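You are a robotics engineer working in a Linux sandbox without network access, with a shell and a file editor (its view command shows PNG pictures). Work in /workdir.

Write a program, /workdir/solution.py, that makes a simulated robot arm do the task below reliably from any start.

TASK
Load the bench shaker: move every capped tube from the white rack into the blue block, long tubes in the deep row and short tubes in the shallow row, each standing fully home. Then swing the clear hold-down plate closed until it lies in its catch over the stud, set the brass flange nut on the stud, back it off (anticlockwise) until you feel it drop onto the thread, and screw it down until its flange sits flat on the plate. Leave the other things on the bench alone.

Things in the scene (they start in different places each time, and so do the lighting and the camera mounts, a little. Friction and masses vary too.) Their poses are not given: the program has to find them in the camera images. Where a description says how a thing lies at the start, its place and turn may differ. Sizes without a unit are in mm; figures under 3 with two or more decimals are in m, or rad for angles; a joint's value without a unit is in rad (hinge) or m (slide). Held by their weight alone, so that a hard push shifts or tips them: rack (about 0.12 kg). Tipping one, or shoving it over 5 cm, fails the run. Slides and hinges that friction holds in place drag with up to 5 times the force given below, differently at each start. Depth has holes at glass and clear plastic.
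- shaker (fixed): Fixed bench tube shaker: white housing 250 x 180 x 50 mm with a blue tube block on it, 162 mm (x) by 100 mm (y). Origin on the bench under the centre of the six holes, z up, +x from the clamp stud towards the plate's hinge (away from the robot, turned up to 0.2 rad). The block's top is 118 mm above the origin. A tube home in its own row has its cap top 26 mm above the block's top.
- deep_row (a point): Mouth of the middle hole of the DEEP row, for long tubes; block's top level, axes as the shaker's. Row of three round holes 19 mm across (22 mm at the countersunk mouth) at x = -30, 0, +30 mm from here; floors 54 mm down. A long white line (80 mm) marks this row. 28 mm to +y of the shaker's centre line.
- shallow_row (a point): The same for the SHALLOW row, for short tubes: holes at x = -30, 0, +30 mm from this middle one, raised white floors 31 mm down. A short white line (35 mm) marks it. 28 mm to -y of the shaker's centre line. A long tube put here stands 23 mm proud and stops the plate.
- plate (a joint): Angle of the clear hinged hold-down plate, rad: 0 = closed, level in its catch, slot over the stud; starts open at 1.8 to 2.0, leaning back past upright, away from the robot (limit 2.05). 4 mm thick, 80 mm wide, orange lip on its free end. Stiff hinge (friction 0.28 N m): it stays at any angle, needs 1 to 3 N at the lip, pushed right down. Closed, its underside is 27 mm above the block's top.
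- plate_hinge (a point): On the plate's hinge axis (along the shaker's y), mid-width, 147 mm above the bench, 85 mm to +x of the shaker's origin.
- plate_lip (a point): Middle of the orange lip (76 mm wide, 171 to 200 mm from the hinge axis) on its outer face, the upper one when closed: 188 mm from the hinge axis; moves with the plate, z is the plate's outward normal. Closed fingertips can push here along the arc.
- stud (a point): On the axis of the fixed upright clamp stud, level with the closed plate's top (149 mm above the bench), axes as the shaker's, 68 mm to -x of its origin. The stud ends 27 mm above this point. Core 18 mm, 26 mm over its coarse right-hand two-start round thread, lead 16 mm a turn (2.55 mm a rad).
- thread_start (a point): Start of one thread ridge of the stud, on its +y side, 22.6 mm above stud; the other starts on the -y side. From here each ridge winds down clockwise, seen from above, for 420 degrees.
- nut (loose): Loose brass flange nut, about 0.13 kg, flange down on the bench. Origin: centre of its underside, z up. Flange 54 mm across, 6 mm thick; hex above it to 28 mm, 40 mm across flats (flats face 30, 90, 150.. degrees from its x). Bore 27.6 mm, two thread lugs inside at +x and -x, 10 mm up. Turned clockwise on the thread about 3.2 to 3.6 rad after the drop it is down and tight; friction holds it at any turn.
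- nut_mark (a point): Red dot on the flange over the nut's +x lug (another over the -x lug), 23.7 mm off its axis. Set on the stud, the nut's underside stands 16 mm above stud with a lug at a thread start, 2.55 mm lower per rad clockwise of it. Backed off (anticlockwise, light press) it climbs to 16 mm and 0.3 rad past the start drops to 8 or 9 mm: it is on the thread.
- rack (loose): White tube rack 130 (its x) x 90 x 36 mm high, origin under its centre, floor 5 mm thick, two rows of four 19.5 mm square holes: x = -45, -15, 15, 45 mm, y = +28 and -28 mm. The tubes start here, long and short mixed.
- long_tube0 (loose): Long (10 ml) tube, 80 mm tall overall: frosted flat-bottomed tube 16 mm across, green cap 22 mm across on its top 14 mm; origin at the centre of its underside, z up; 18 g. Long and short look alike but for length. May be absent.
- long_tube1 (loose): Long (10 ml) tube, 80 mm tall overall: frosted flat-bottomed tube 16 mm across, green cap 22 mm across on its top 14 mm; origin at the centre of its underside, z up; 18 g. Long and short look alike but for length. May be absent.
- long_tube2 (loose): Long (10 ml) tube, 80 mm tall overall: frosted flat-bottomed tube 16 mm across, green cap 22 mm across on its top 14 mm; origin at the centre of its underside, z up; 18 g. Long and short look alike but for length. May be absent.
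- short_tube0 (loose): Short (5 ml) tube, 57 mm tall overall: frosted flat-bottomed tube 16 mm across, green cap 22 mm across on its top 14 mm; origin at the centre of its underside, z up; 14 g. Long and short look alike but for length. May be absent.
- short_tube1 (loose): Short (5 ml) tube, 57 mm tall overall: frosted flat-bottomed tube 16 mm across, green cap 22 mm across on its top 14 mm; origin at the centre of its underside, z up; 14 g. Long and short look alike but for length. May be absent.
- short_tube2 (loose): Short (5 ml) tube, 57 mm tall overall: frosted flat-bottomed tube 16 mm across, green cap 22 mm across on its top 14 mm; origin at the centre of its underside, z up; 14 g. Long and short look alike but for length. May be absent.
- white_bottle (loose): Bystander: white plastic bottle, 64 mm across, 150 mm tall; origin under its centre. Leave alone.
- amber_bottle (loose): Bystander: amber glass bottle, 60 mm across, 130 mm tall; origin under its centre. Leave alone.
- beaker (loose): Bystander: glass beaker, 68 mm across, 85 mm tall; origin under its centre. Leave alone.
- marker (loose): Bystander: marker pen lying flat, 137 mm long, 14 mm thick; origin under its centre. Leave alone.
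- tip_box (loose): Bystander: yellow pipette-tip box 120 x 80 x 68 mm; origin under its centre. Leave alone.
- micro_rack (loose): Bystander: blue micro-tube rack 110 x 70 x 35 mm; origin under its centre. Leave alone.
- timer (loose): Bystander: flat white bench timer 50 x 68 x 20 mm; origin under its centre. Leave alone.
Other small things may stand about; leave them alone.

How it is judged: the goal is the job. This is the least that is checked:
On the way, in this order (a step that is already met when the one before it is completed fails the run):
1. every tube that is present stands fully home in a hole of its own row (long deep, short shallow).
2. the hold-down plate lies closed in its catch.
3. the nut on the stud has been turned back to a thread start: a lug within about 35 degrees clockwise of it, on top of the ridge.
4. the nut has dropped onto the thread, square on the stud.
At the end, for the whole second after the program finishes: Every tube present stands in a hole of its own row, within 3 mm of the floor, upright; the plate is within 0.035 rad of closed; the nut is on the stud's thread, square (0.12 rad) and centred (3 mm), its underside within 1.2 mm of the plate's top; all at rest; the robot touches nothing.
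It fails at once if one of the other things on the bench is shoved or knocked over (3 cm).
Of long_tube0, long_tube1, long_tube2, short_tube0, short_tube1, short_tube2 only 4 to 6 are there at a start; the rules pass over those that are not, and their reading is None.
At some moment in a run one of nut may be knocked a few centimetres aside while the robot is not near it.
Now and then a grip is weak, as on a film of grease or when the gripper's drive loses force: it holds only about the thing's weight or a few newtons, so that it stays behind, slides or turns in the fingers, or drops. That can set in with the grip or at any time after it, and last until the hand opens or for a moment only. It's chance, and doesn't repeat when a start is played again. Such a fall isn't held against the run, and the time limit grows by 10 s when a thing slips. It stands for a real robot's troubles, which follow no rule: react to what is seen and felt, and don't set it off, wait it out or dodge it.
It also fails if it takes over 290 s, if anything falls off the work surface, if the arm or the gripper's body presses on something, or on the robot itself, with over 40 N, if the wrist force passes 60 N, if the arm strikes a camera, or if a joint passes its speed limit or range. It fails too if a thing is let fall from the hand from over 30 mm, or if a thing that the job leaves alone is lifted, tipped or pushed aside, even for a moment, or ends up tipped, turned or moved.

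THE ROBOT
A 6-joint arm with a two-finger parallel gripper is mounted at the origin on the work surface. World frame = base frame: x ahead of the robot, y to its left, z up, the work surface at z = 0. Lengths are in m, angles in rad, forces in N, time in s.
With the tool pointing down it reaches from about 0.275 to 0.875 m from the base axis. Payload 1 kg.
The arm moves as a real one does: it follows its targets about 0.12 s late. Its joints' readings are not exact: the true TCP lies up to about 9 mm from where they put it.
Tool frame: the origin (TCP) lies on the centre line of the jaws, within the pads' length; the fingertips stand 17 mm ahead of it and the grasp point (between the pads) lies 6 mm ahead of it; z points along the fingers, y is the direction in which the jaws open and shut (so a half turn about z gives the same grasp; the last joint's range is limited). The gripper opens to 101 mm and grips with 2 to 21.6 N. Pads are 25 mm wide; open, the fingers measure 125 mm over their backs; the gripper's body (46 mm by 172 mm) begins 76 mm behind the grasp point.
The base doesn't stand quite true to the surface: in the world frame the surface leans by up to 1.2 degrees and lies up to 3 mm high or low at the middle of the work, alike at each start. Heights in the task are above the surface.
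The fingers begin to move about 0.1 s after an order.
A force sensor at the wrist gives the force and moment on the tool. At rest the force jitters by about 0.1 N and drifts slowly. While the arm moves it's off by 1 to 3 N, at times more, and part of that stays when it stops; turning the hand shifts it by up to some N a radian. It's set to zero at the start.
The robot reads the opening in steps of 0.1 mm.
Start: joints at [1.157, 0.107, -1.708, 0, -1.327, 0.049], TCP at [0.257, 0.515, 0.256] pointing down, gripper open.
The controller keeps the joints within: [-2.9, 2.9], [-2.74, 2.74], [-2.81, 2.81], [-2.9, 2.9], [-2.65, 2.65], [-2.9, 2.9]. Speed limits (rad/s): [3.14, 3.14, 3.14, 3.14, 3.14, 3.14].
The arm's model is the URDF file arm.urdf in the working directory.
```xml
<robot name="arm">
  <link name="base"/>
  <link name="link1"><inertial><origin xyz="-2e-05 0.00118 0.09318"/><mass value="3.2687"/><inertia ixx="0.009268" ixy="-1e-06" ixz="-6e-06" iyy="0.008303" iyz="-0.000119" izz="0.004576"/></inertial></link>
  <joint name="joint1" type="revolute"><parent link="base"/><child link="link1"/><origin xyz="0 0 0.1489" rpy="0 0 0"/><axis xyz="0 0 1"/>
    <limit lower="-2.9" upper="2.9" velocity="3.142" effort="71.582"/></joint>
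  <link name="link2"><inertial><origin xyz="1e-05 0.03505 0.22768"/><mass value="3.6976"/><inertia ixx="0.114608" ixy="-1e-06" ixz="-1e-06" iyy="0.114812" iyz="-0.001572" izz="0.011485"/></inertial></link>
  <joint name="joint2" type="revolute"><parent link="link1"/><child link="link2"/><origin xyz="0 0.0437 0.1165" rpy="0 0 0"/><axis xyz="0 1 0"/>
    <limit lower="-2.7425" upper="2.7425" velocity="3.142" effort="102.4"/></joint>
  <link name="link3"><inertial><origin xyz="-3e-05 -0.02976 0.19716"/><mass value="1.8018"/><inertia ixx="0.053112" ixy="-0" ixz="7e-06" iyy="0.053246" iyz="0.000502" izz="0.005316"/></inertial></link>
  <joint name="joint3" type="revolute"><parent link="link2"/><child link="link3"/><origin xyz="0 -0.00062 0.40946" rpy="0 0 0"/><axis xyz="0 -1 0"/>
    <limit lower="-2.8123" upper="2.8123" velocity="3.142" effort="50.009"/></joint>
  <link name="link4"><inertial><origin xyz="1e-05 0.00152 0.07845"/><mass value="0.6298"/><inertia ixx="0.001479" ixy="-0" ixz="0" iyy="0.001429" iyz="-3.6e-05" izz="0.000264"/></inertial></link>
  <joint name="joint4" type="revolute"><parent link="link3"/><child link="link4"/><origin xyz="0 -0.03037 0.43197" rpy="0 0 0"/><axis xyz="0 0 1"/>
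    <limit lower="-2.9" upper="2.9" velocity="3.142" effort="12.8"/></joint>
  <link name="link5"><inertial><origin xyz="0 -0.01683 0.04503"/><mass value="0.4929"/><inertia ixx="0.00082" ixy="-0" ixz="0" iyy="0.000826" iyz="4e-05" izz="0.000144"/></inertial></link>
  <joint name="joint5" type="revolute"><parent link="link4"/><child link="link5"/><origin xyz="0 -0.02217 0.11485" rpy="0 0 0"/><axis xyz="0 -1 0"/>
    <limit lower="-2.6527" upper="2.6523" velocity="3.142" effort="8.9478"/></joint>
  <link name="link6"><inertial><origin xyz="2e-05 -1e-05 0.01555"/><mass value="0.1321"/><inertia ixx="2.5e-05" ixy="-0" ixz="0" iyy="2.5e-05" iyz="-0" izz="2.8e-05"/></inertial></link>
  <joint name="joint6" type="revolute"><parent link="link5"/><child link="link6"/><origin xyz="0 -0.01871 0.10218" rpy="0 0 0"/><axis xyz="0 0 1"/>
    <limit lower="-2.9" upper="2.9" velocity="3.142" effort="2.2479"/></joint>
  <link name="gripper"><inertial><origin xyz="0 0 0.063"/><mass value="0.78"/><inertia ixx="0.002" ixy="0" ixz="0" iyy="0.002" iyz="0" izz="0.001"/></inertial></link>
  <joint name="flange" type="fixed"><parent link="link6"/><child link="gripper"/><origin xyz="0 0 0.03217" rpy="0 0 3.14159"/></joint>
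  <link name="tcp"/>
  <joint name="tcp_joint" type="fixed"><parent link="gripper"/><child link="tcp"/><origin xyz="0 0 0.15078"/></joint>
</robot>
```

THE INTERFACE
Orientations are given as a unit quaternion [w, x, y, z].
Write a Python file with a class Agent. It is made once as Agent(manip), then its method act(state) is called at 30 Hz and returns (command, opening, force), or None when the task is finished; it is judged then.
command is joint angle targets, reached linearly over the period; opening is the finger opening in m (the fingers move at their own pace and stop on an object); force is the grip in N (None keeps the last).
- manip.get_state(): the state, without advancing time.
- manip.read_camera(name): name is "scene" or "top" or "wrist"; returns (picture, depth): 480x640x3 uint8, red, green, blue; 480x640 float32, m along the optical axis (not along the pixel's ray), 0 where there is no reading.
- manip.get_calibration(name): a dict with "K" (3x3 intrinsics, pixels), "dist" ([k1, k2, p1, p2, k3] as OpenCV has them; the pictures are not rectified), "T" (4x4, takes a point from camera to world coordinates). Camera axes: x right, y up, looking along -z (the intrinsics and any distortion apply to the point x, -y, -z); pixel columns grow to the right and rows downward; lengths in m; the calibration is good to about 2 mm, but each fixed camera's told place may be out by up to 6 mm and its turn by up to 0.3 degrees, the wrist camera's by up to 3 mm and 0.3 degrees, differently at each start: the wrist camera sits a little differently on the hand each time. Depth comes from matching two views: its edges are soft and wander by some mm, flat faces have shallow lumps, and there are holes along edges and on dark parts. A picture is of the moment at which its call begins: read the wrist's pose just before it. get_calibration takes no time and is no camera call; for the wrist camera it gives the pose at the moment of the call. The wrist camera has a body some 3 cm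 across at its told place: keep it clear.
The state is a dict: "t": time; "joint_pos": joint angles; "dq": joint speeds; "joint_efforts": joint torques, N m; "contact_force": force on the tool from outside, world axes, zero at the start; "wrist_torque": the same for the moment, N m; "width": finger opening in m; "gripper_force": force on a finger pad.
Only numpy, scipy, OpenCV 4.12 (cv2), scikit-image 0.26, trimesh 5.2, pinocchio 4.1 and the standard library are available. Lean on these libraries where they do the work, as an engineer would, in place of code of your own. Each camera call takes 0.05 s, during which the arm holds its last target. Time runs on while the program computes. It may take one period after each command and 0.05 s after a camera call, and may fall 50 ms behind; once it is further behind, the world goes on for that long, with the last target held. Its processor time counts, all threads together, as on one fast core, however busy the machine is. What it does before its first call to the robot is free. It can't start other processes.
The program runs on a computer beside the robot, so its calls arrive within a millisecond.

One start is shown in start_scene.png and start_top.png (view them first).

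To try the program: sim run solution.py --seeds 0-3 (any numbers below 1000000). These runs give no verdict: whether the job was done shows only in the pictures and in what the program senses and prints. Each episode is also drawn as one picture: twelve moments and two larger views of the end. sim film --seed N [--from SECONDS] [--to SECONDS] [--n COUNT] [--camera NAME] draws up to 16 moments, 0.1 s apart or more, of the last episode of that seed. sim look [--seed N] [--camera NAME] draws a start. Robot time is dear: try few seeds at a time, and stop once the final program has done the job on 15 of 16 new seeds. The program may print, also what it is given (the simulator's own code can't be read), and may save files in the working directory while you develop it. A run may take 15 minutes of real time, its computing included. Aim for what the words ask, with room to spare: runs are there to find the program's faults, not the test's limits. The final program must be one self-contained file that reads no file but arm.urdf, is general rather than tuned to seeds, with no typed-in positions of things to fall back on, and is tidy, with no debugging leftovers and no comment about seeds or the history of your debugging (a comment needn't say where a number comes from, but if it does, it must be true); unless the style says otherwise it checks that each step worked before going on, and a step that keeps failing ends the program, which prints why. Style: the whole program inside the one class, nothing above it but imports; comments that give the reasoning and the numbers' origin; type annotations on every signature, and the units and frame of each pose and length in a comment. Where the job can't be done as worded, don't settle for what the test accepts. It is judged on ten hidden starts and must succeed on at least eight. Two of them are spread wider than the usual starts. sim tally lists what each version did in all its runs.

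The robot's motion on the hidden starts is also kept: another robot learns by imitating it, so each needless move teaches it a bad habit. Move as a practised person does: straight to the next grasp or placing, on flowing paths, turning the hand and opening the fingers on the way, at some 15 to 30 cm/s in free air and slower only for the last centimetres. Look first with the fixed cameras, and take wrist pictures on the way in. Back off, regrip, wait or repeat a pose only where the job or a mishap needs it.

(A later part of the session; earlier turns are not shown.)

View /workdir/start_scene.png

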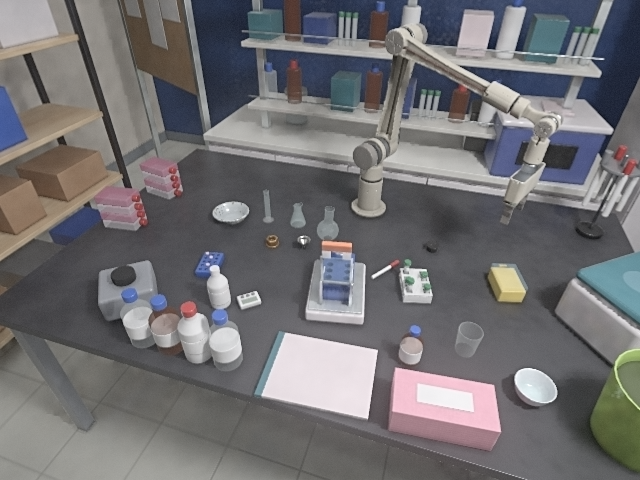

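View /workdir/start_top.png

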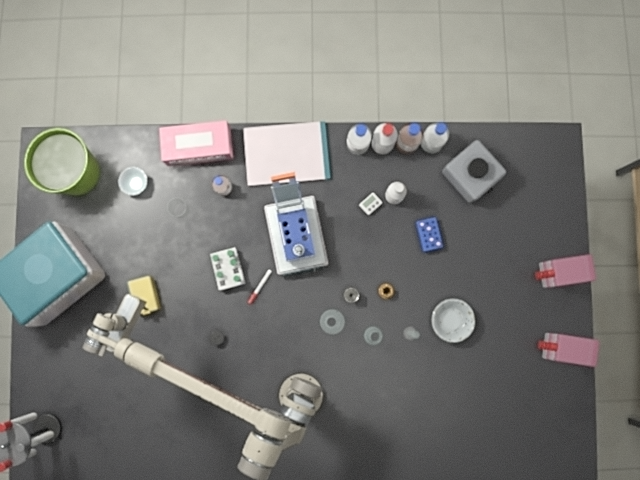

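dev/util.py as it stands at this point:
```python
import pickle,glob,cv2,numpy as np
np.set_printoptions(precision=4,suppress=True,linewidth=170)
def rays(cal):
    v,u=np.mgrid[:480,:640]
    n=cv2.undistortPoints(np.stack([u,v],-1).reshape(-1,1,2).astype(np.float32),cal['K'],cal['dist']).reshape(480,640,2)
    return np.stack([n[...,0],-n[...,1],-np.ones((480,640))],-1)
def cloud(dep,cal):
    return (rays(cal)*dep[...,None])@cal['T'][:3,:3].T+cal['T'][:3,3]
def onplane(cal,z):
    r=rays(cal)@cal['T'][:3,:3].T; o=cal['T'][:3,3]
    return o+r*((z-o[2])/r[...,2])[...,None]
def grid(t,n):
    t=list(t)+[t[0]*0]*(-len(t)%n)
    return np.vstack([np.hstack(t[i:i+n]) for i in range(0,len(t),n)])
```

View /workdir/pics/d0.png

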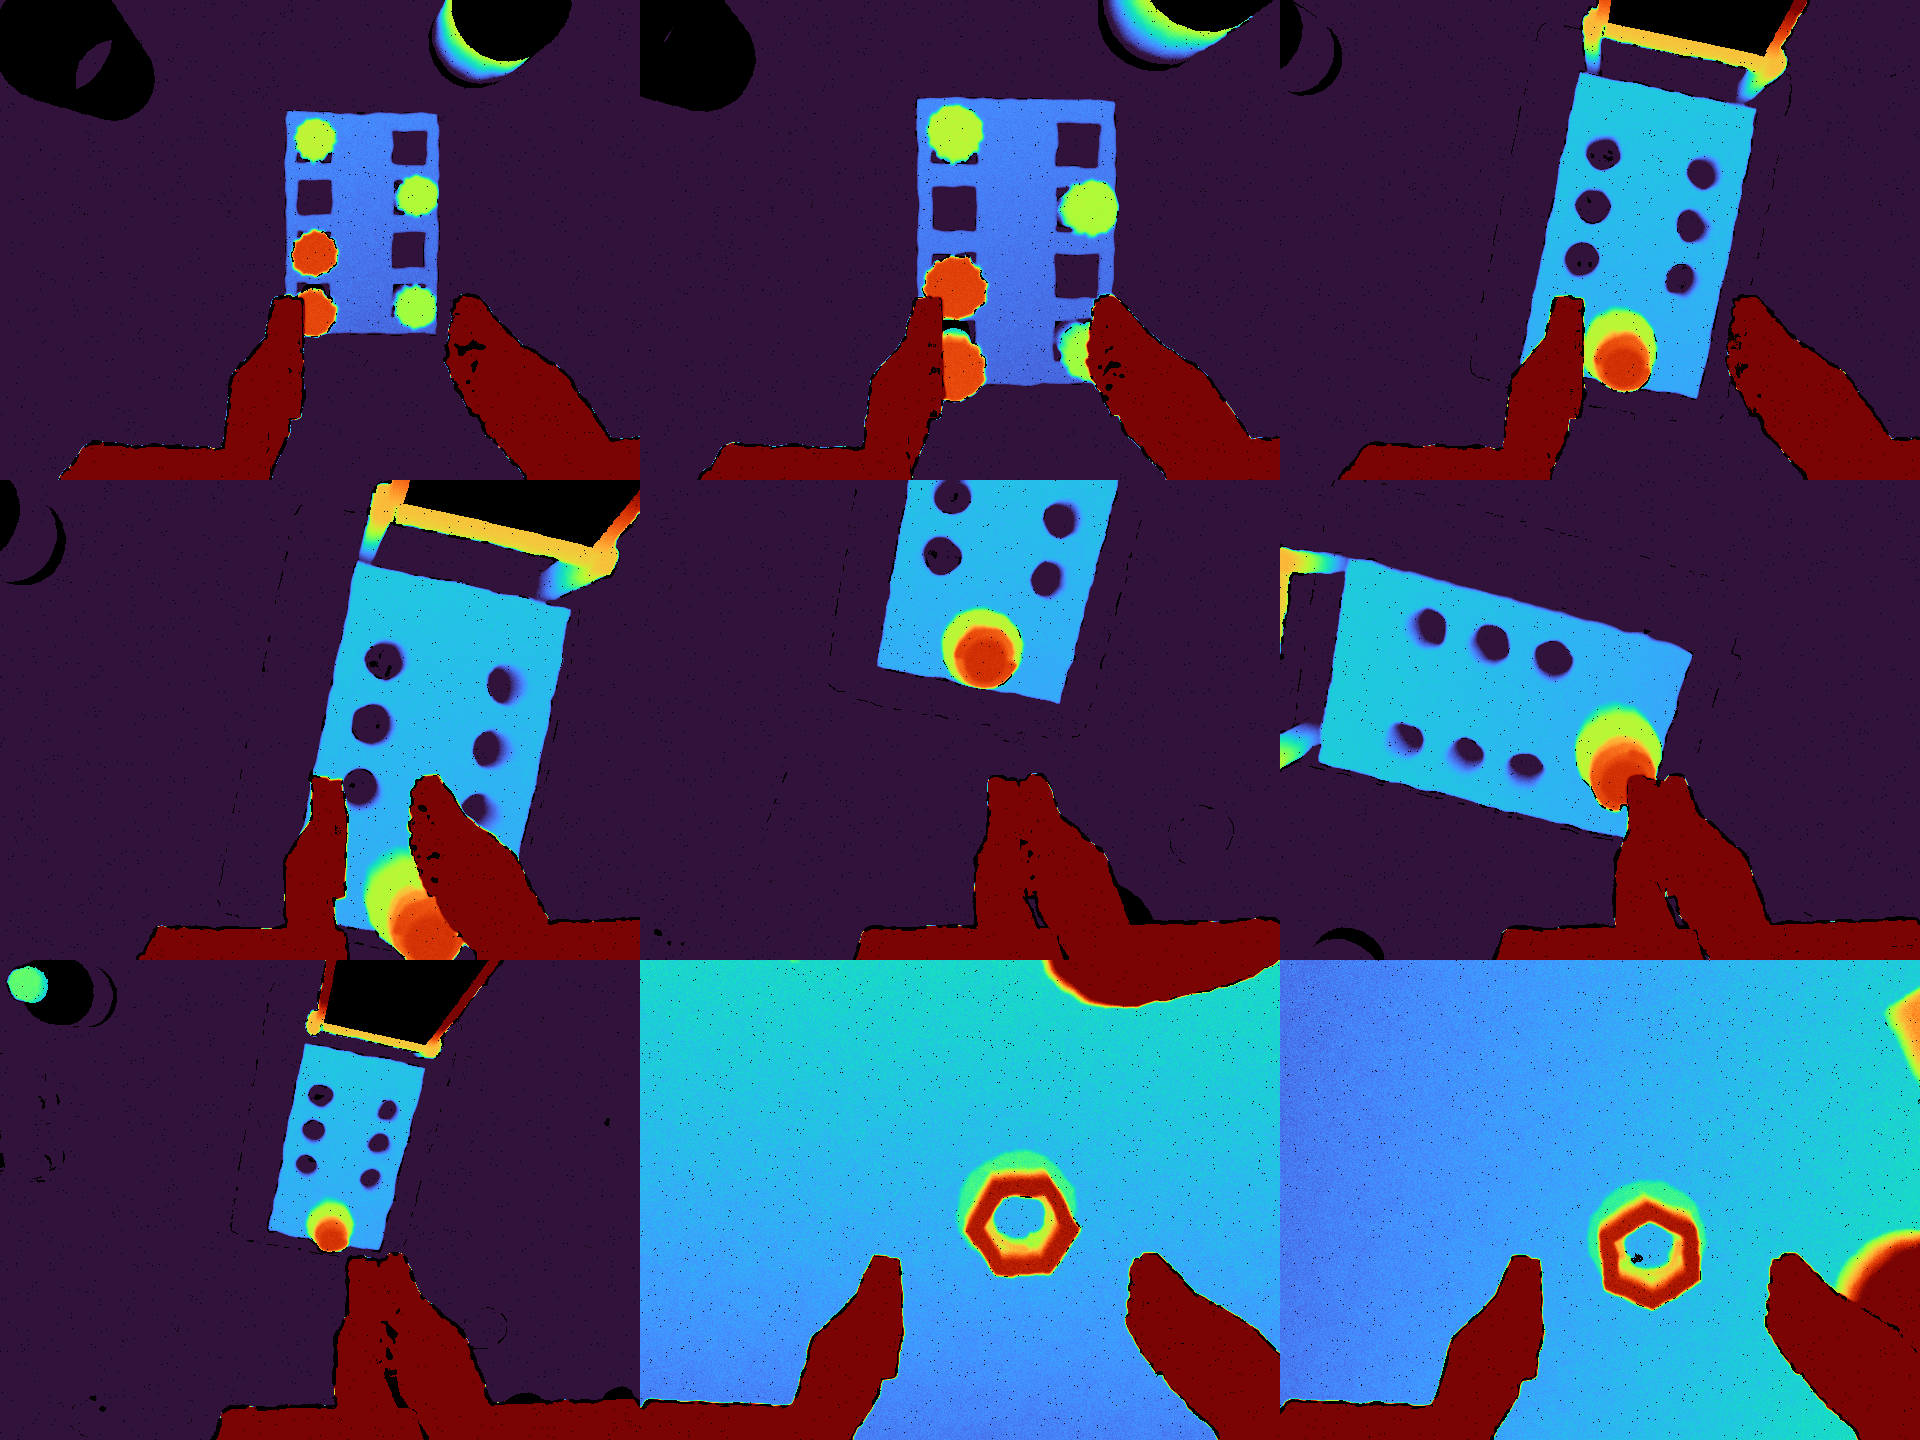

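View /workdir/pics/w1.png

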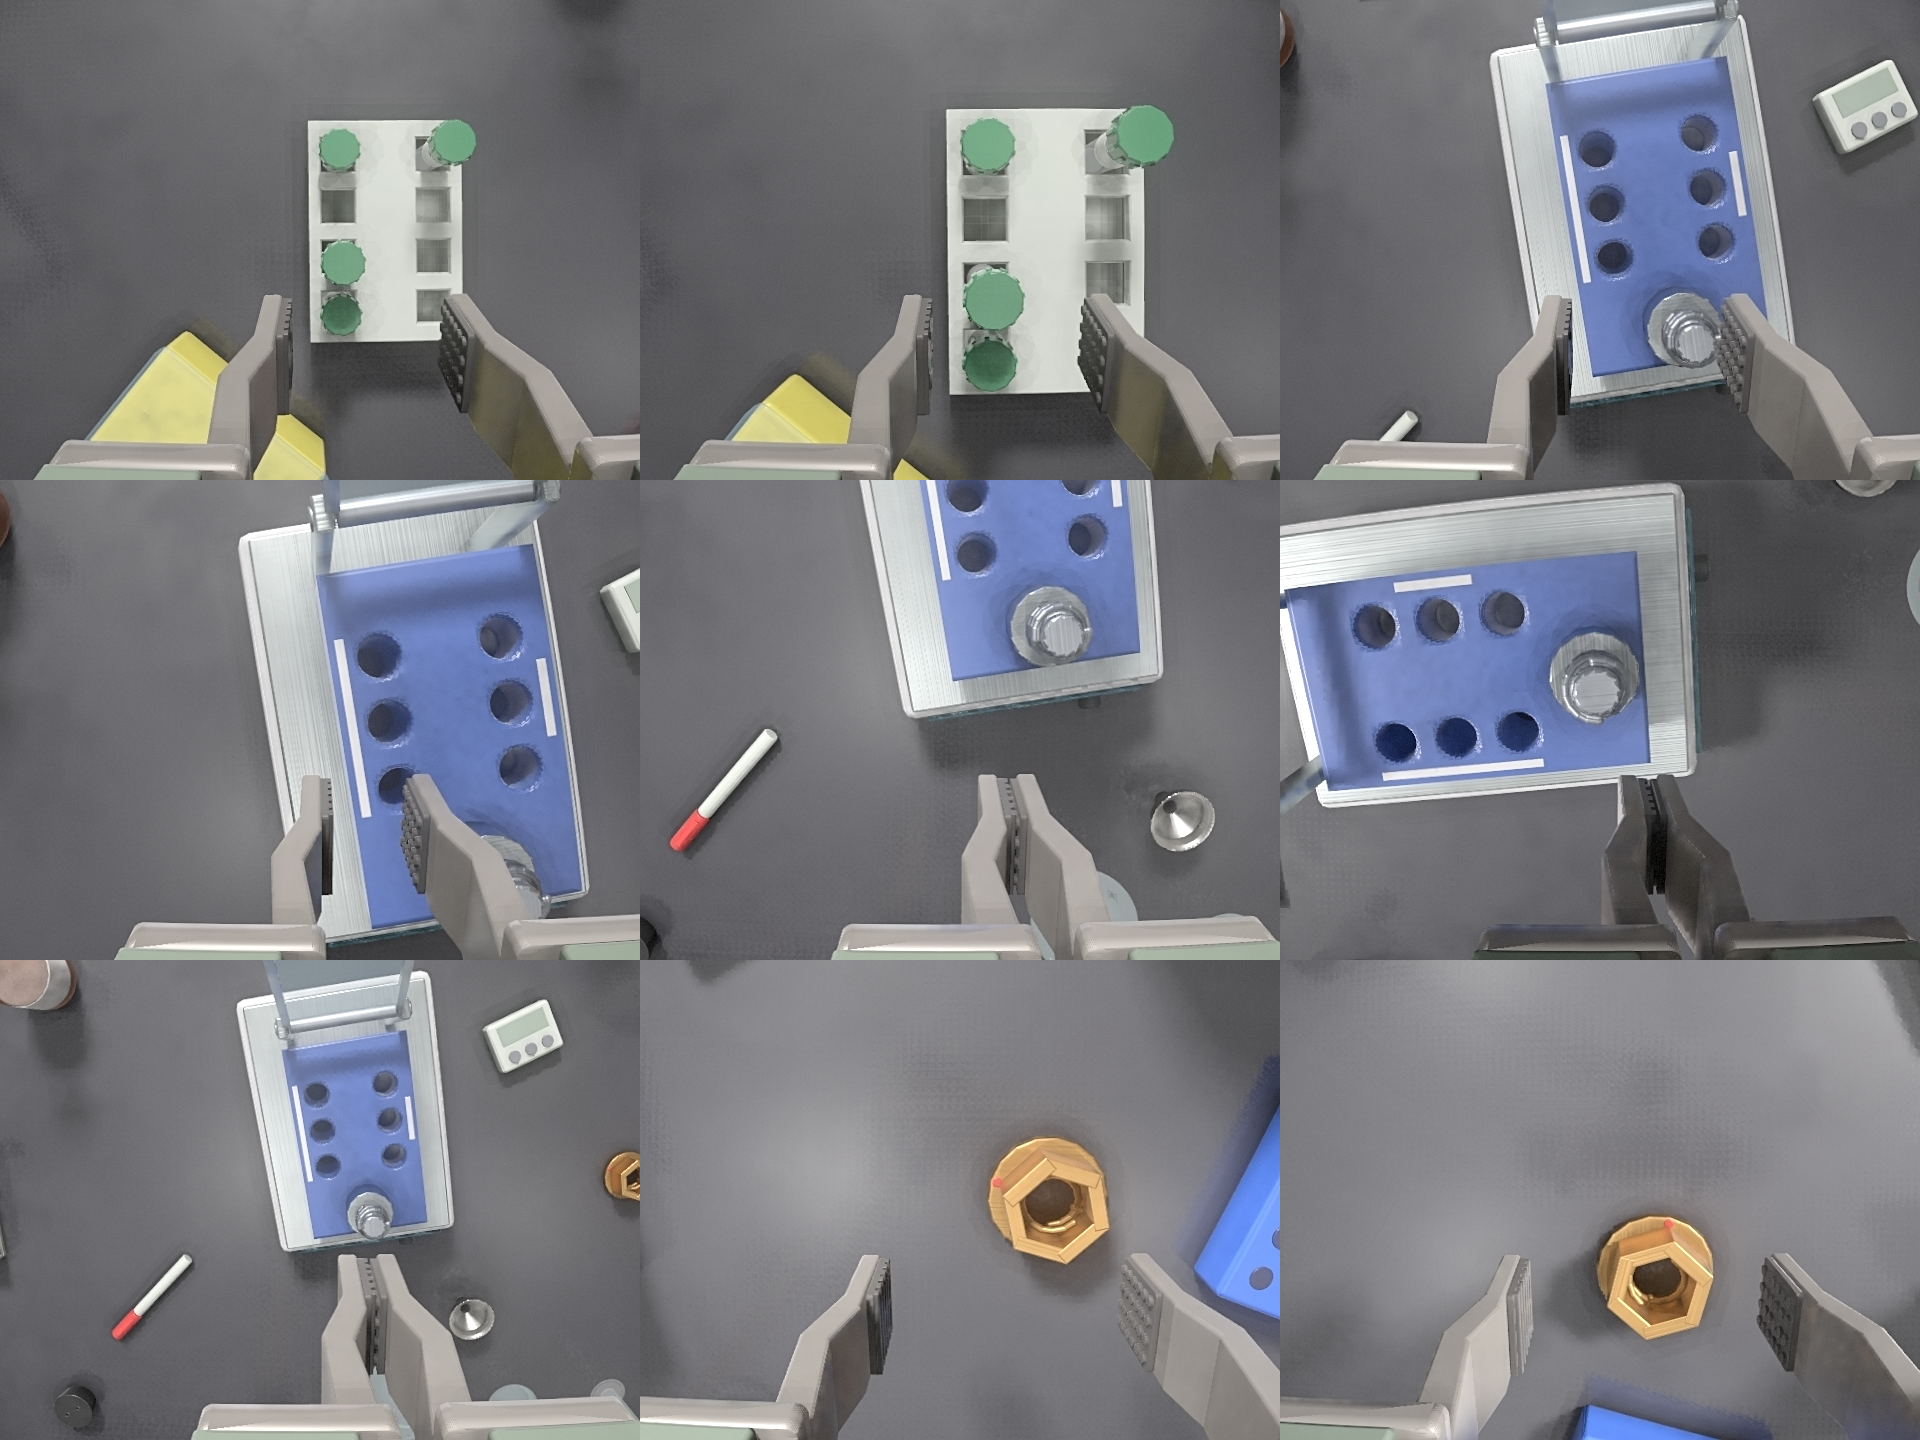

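```bash
cd /workdir; cat > dev/v7.py <<'E'
from util import *
import pinocchio as pin
from scipy import ndimage as ni
m=pin.buildModelFromUrdf('arm.urdf');da=m.createData()
tiles=[]
for k,f in enumerate(sorted(glob.glob('data/cap_*.pkl'))):
    d=pickle.load(open(f,'rb'))
    pin.framesForwardKinematics(m,da,d['state']['joint_pos']);T=da.oMf[m.getFrameId('tcp')].homogeneous
    cal=dict(d['wrist_cal']); cal['T']=np.linalg.inv(T)@cal['T']
    for im,dep in d['wrist']:
        P=cloud(dep,cal)*1e3; ok=ni.binary_erosion(ni.binary_closing((dep>0))&(dep<.2),iterations=2)&(dep>0)
        o=[]
        for sg in (-1,1):
            Q=P[ok&(P[...,1]*sg>0)]
            a=Q[(Q[:,2]>-5)&(Q[:,2]<10)&(Q[:,0]>9)]
            o+=[np.median(a[:,0]),np.mean(a[:,1]),np.percentile(Q[Q[:,2]>0,2],98)]
        o=np.array(o);print(k,o.round(2),((o[:3]+o[3:])/2).round(2))
    if k<2:
        Q=P[ok]; cv=np.zeros((700,1500,3),np.uint8)
        for (u,v) in ((Q[:,1]*6+500,Q[:,2]*6+520),(Q[:,0]*6+1200,Q[:,2]*6+520)):
            kk=(u>0)&(u<1499)&(v>0)&(v<699); cv[v[kk].astype(int),u[kk].astype(int)]=cv2.applyColorMap(np.clip(Q[kk,0]*6+128,0,255).astype(np.uint8)[:,None],cv2.COLORMAP_TURBO)[:,0]
        cv[40::60]=70;cv[:,20:1000:60]=70;cv[:,1020::60]=70;cv[520]=200;cv[:,500]=200;cv[:,1200]=200
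        tiles.append(cv)
cv2.imwrite('pics/z.png',np.vstack(tiles))
E
python3 dev/v7.py
```

View /workdir/pics/z.png

```text
0 [ 10.7  -51.23  15.46  10.65  55.46  14.4 ] [10.67  2.12 14.93]
0 [ 10.72 -51.39  14.42  10.63  55.6   13.21] [10.68  2.11 13.81]
1 [ 12.72 -52.05  16.74  12.53  53.78  18.6 ] [12.62  0.87 17.67]
1 [ 12.83 -52.04  20.09  12.42  53.68  16.61] [12.62  0.82 18.35]
2 [ 10.07 -52.22  18.16   9.71  55.66  16.21] [ 9.89  1.72 17.19]
2 [ 10.17 -52.14  14.41   9.76  55.68  15.15] [ 9.97  1.77 14.78]
3 [ 12.35 -51.72  16.03  11.98  53.97  14.6 ] [12.16  1.12 15.32]
3 [ 12.41 -51.58  18.21  12.14  53.86  14.88] [12.27  1.14 16.54]
4 [ 11.07 -54.21  15.4   11.09  52.01  13.47] [11.08 -1.1  14.43]
4 [ 11.17 -54.02  16.26  11.07  52.18  14.61] [11.12 -0.92 15.44]
5 [ 12.33 -50.94  17.42  11.88  54.84  13.75] [12.1   1.95 15.58]
5 [ 12.08 -51.08  29.74  12.11  54.68  13.92] [12.1   1.8  21.83]
6 [ 12.24 -53.2   17.44  11.84  53.18  15.54] [12.04 -0.01 16.49]
6 [ 12.12 -52.79  18.73  11.78  53.28  14.99] [11.95  0.25 16.86]
7 [ 14.23 -50.67  22.12  13.38  54.11  15.48] [13.8   1.72 18.8 ]
7 [ 14.34 -50.52  22.45  13.66  53.89  15.65] [14.    1.69 19.05]
```

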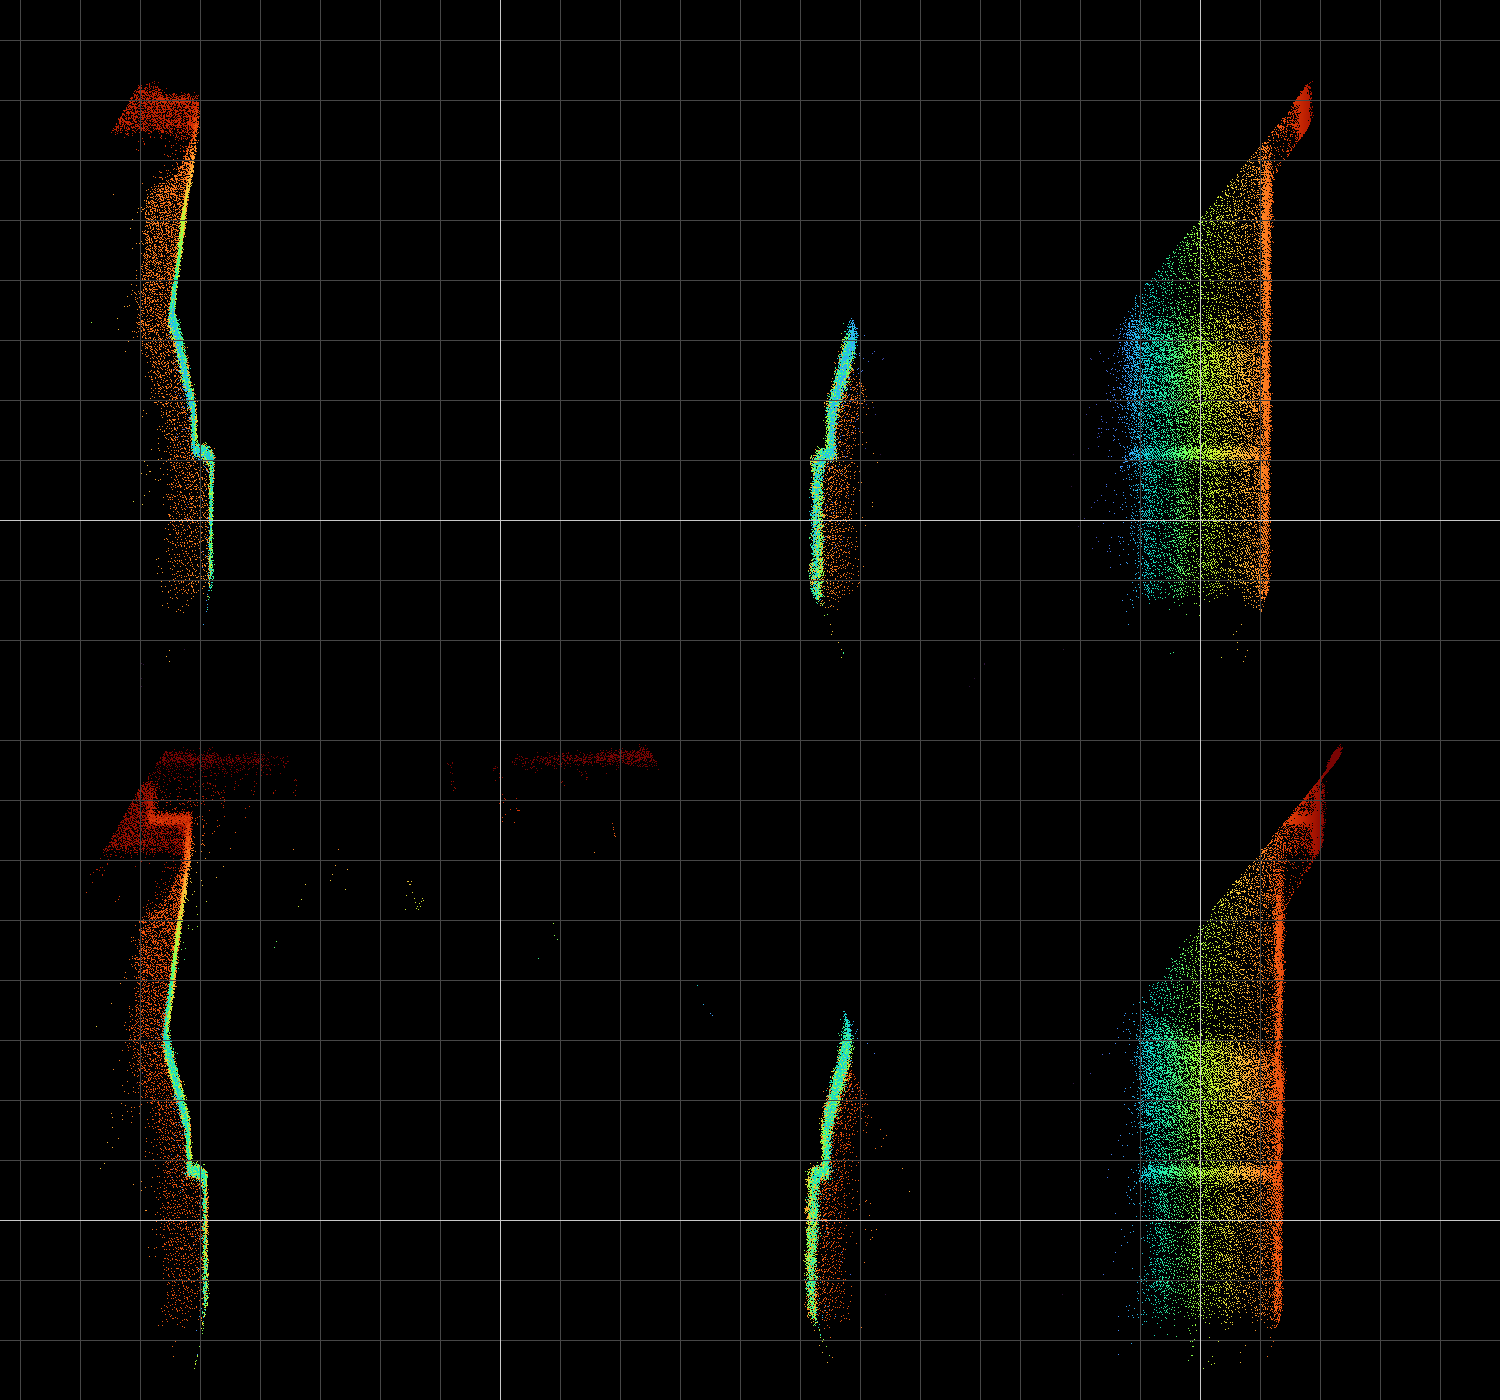

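```bash
cd /workdir; cat > dev/v8.py <<'E'
from util import *
import pinocchio as pin
m=pin.buildModelFromUrdf('arm.urdf');da=m.createData()
R=[]
for k,f in enumerate(sorted(glob.glob('data/cap_*.pkl'))):
    d=pickle.load(open(f,'rb'))
    pin.framesForwardKinematics(m,da,d['state']['joint_pos']);T=da.oMf[m.getFrameId('tcp')].homogeneous
    cal=dict(d['wrist_cal']); cal['T']=np.linalg.inv(T)@cal['T']
    for im,dep in d['wrist']:
        dep=cv2.medianBlur(dep,5)
        P=cloud(dep,cal)[(dep>0)&(dep<.2)]*1e3
        x,y,z=P.T
        pad=(abs(x)<6)&(abs(z-2)<6)
        l,r=np.median(y[pad&(y>0)]),np.median(y[pad&(y<0)]); yc=(l+r)/2; out=abs(y-yc)-(l-r)/2
        fx=np.median(x[(out>3)&(out<6)&(abs(z-2)<8)&(x>5)])
        sz=np.median(z[(out>.8)&(out<1.8)&(abs(x)<6)&(abs(z+10)<7)])
        print(k,np.round([l-r,fx,yc,sz],2)); R.append([fx,yc,sz])
print(np.mean(R,0))
E
python3 dev/v8.py
cat > dev/v9.py <<'E'
from util import *
t=[]
for k,f in enumerate(sorted(glob.glob('data/ex1_*.pkl'))):
    log,pics=pickle.load(open(f,'rb')); p=pics[6]; cal=p['cal']
    A,B,z=[((.5799,.0247),(.5621,-.0626),.1227),((.5628,.0028),(.5765,-.0852),.1226)][k]
    A,B=np.array(A),np.array(B); o=(A+B)/2; ey=(A-B)/np.linalg.norm(A-B); ex=np.array([ey[1],-ey[0]]); print(np.linalg.norm(A-B),np.degrees(np.arctan2(ex[1],ex[0])))
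    v,u=np.mgrid[-60:60:.125,-110:90:.125]/1e3; xy=o+u[...,None]*ex-v[...,None]*ey
    W=np.dstack([xy,z+.0273*(xy[...,0]-.57)]).reshape(-1,3); C=(W-cal['T'][:3,3])@cal['T'][:3,:3]*[1,-1,-1]
    uv=cv2.projectPoints(C,np.zeros(3),np.zeros(3),cal['K'],cal['dist'])[0].reshape(*u.shape,2).astype('f')
    im=cv2.remap(p['im'],uv,None,cv2.INTER_CUBIC)
    for x in(-30,0,30):
        for y in(-28,28): cv2.circle(im,((x+110)*8,(y+60)*8),88,(255,255,0))
    for x in (-94,68): im[:,(x+110)*8]=255,0,0
    t.append(im)
    P=cloud(p['dep'],cal); s=(P[...,2]>z+.055-.002)&(P[...,2]<z+.059)&(p['dep']>0); Q=P[s]; Q=Q[np.linalg.norm(Q[:,:2]-(o-.068*ex),axis=1)<.015]; q=Q.mean(0)[:2]+[.0273*.058,0]-o; print('stud',q@ex,q@ey,Q[:,2].mean()-z)
cv2.imwrite('pics/z.png',np.vstack(t)[...,::-1])
E
python3 dev/v9.py
```

View /workdir/pics/z.png

```text
0 [101.    11.2    2.37 -10.98]
0 [101.07  11.15   2.42 -11.04]
1 [101.1   13.33   1.47  -7.91]
1 [101.15  13.27   1.48  -7.96]
2 [101.28  10.13   1.88  -9.54]
2 [101.03  10.22   1.86  -9.39]
3 [100.72  12.78   1.53 -11.55]
3 [100.88  13.02   1.38 -11.59]
4 [100.82  11.63  -0.86 -10.8 ]
4 [100.86  11.63  -0.77 -10.81]
5 [100.43  12.64   2.33 -12.64]
5 [100.41  12.66   2.32 -12.73]
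6 [101.09  12.76   0.53 -11.06]
6 [101.17  12.83   0.51 -11.08]
7 [100.46  14.76   2.01  -9.56]
7 [100.27  14.89   2.08  -9.45]
[ 12.4315   1.4085 -10.5052]
0.08909618398113354 -11.524333465746489
stud -0.0672789035007619 0.0003824925625769051 0.055734469785143625
0.0890600359308259 8.848877823489962
stud -0.06765565706053865 2.7803123275101788e-05 0.05583528445494855
```

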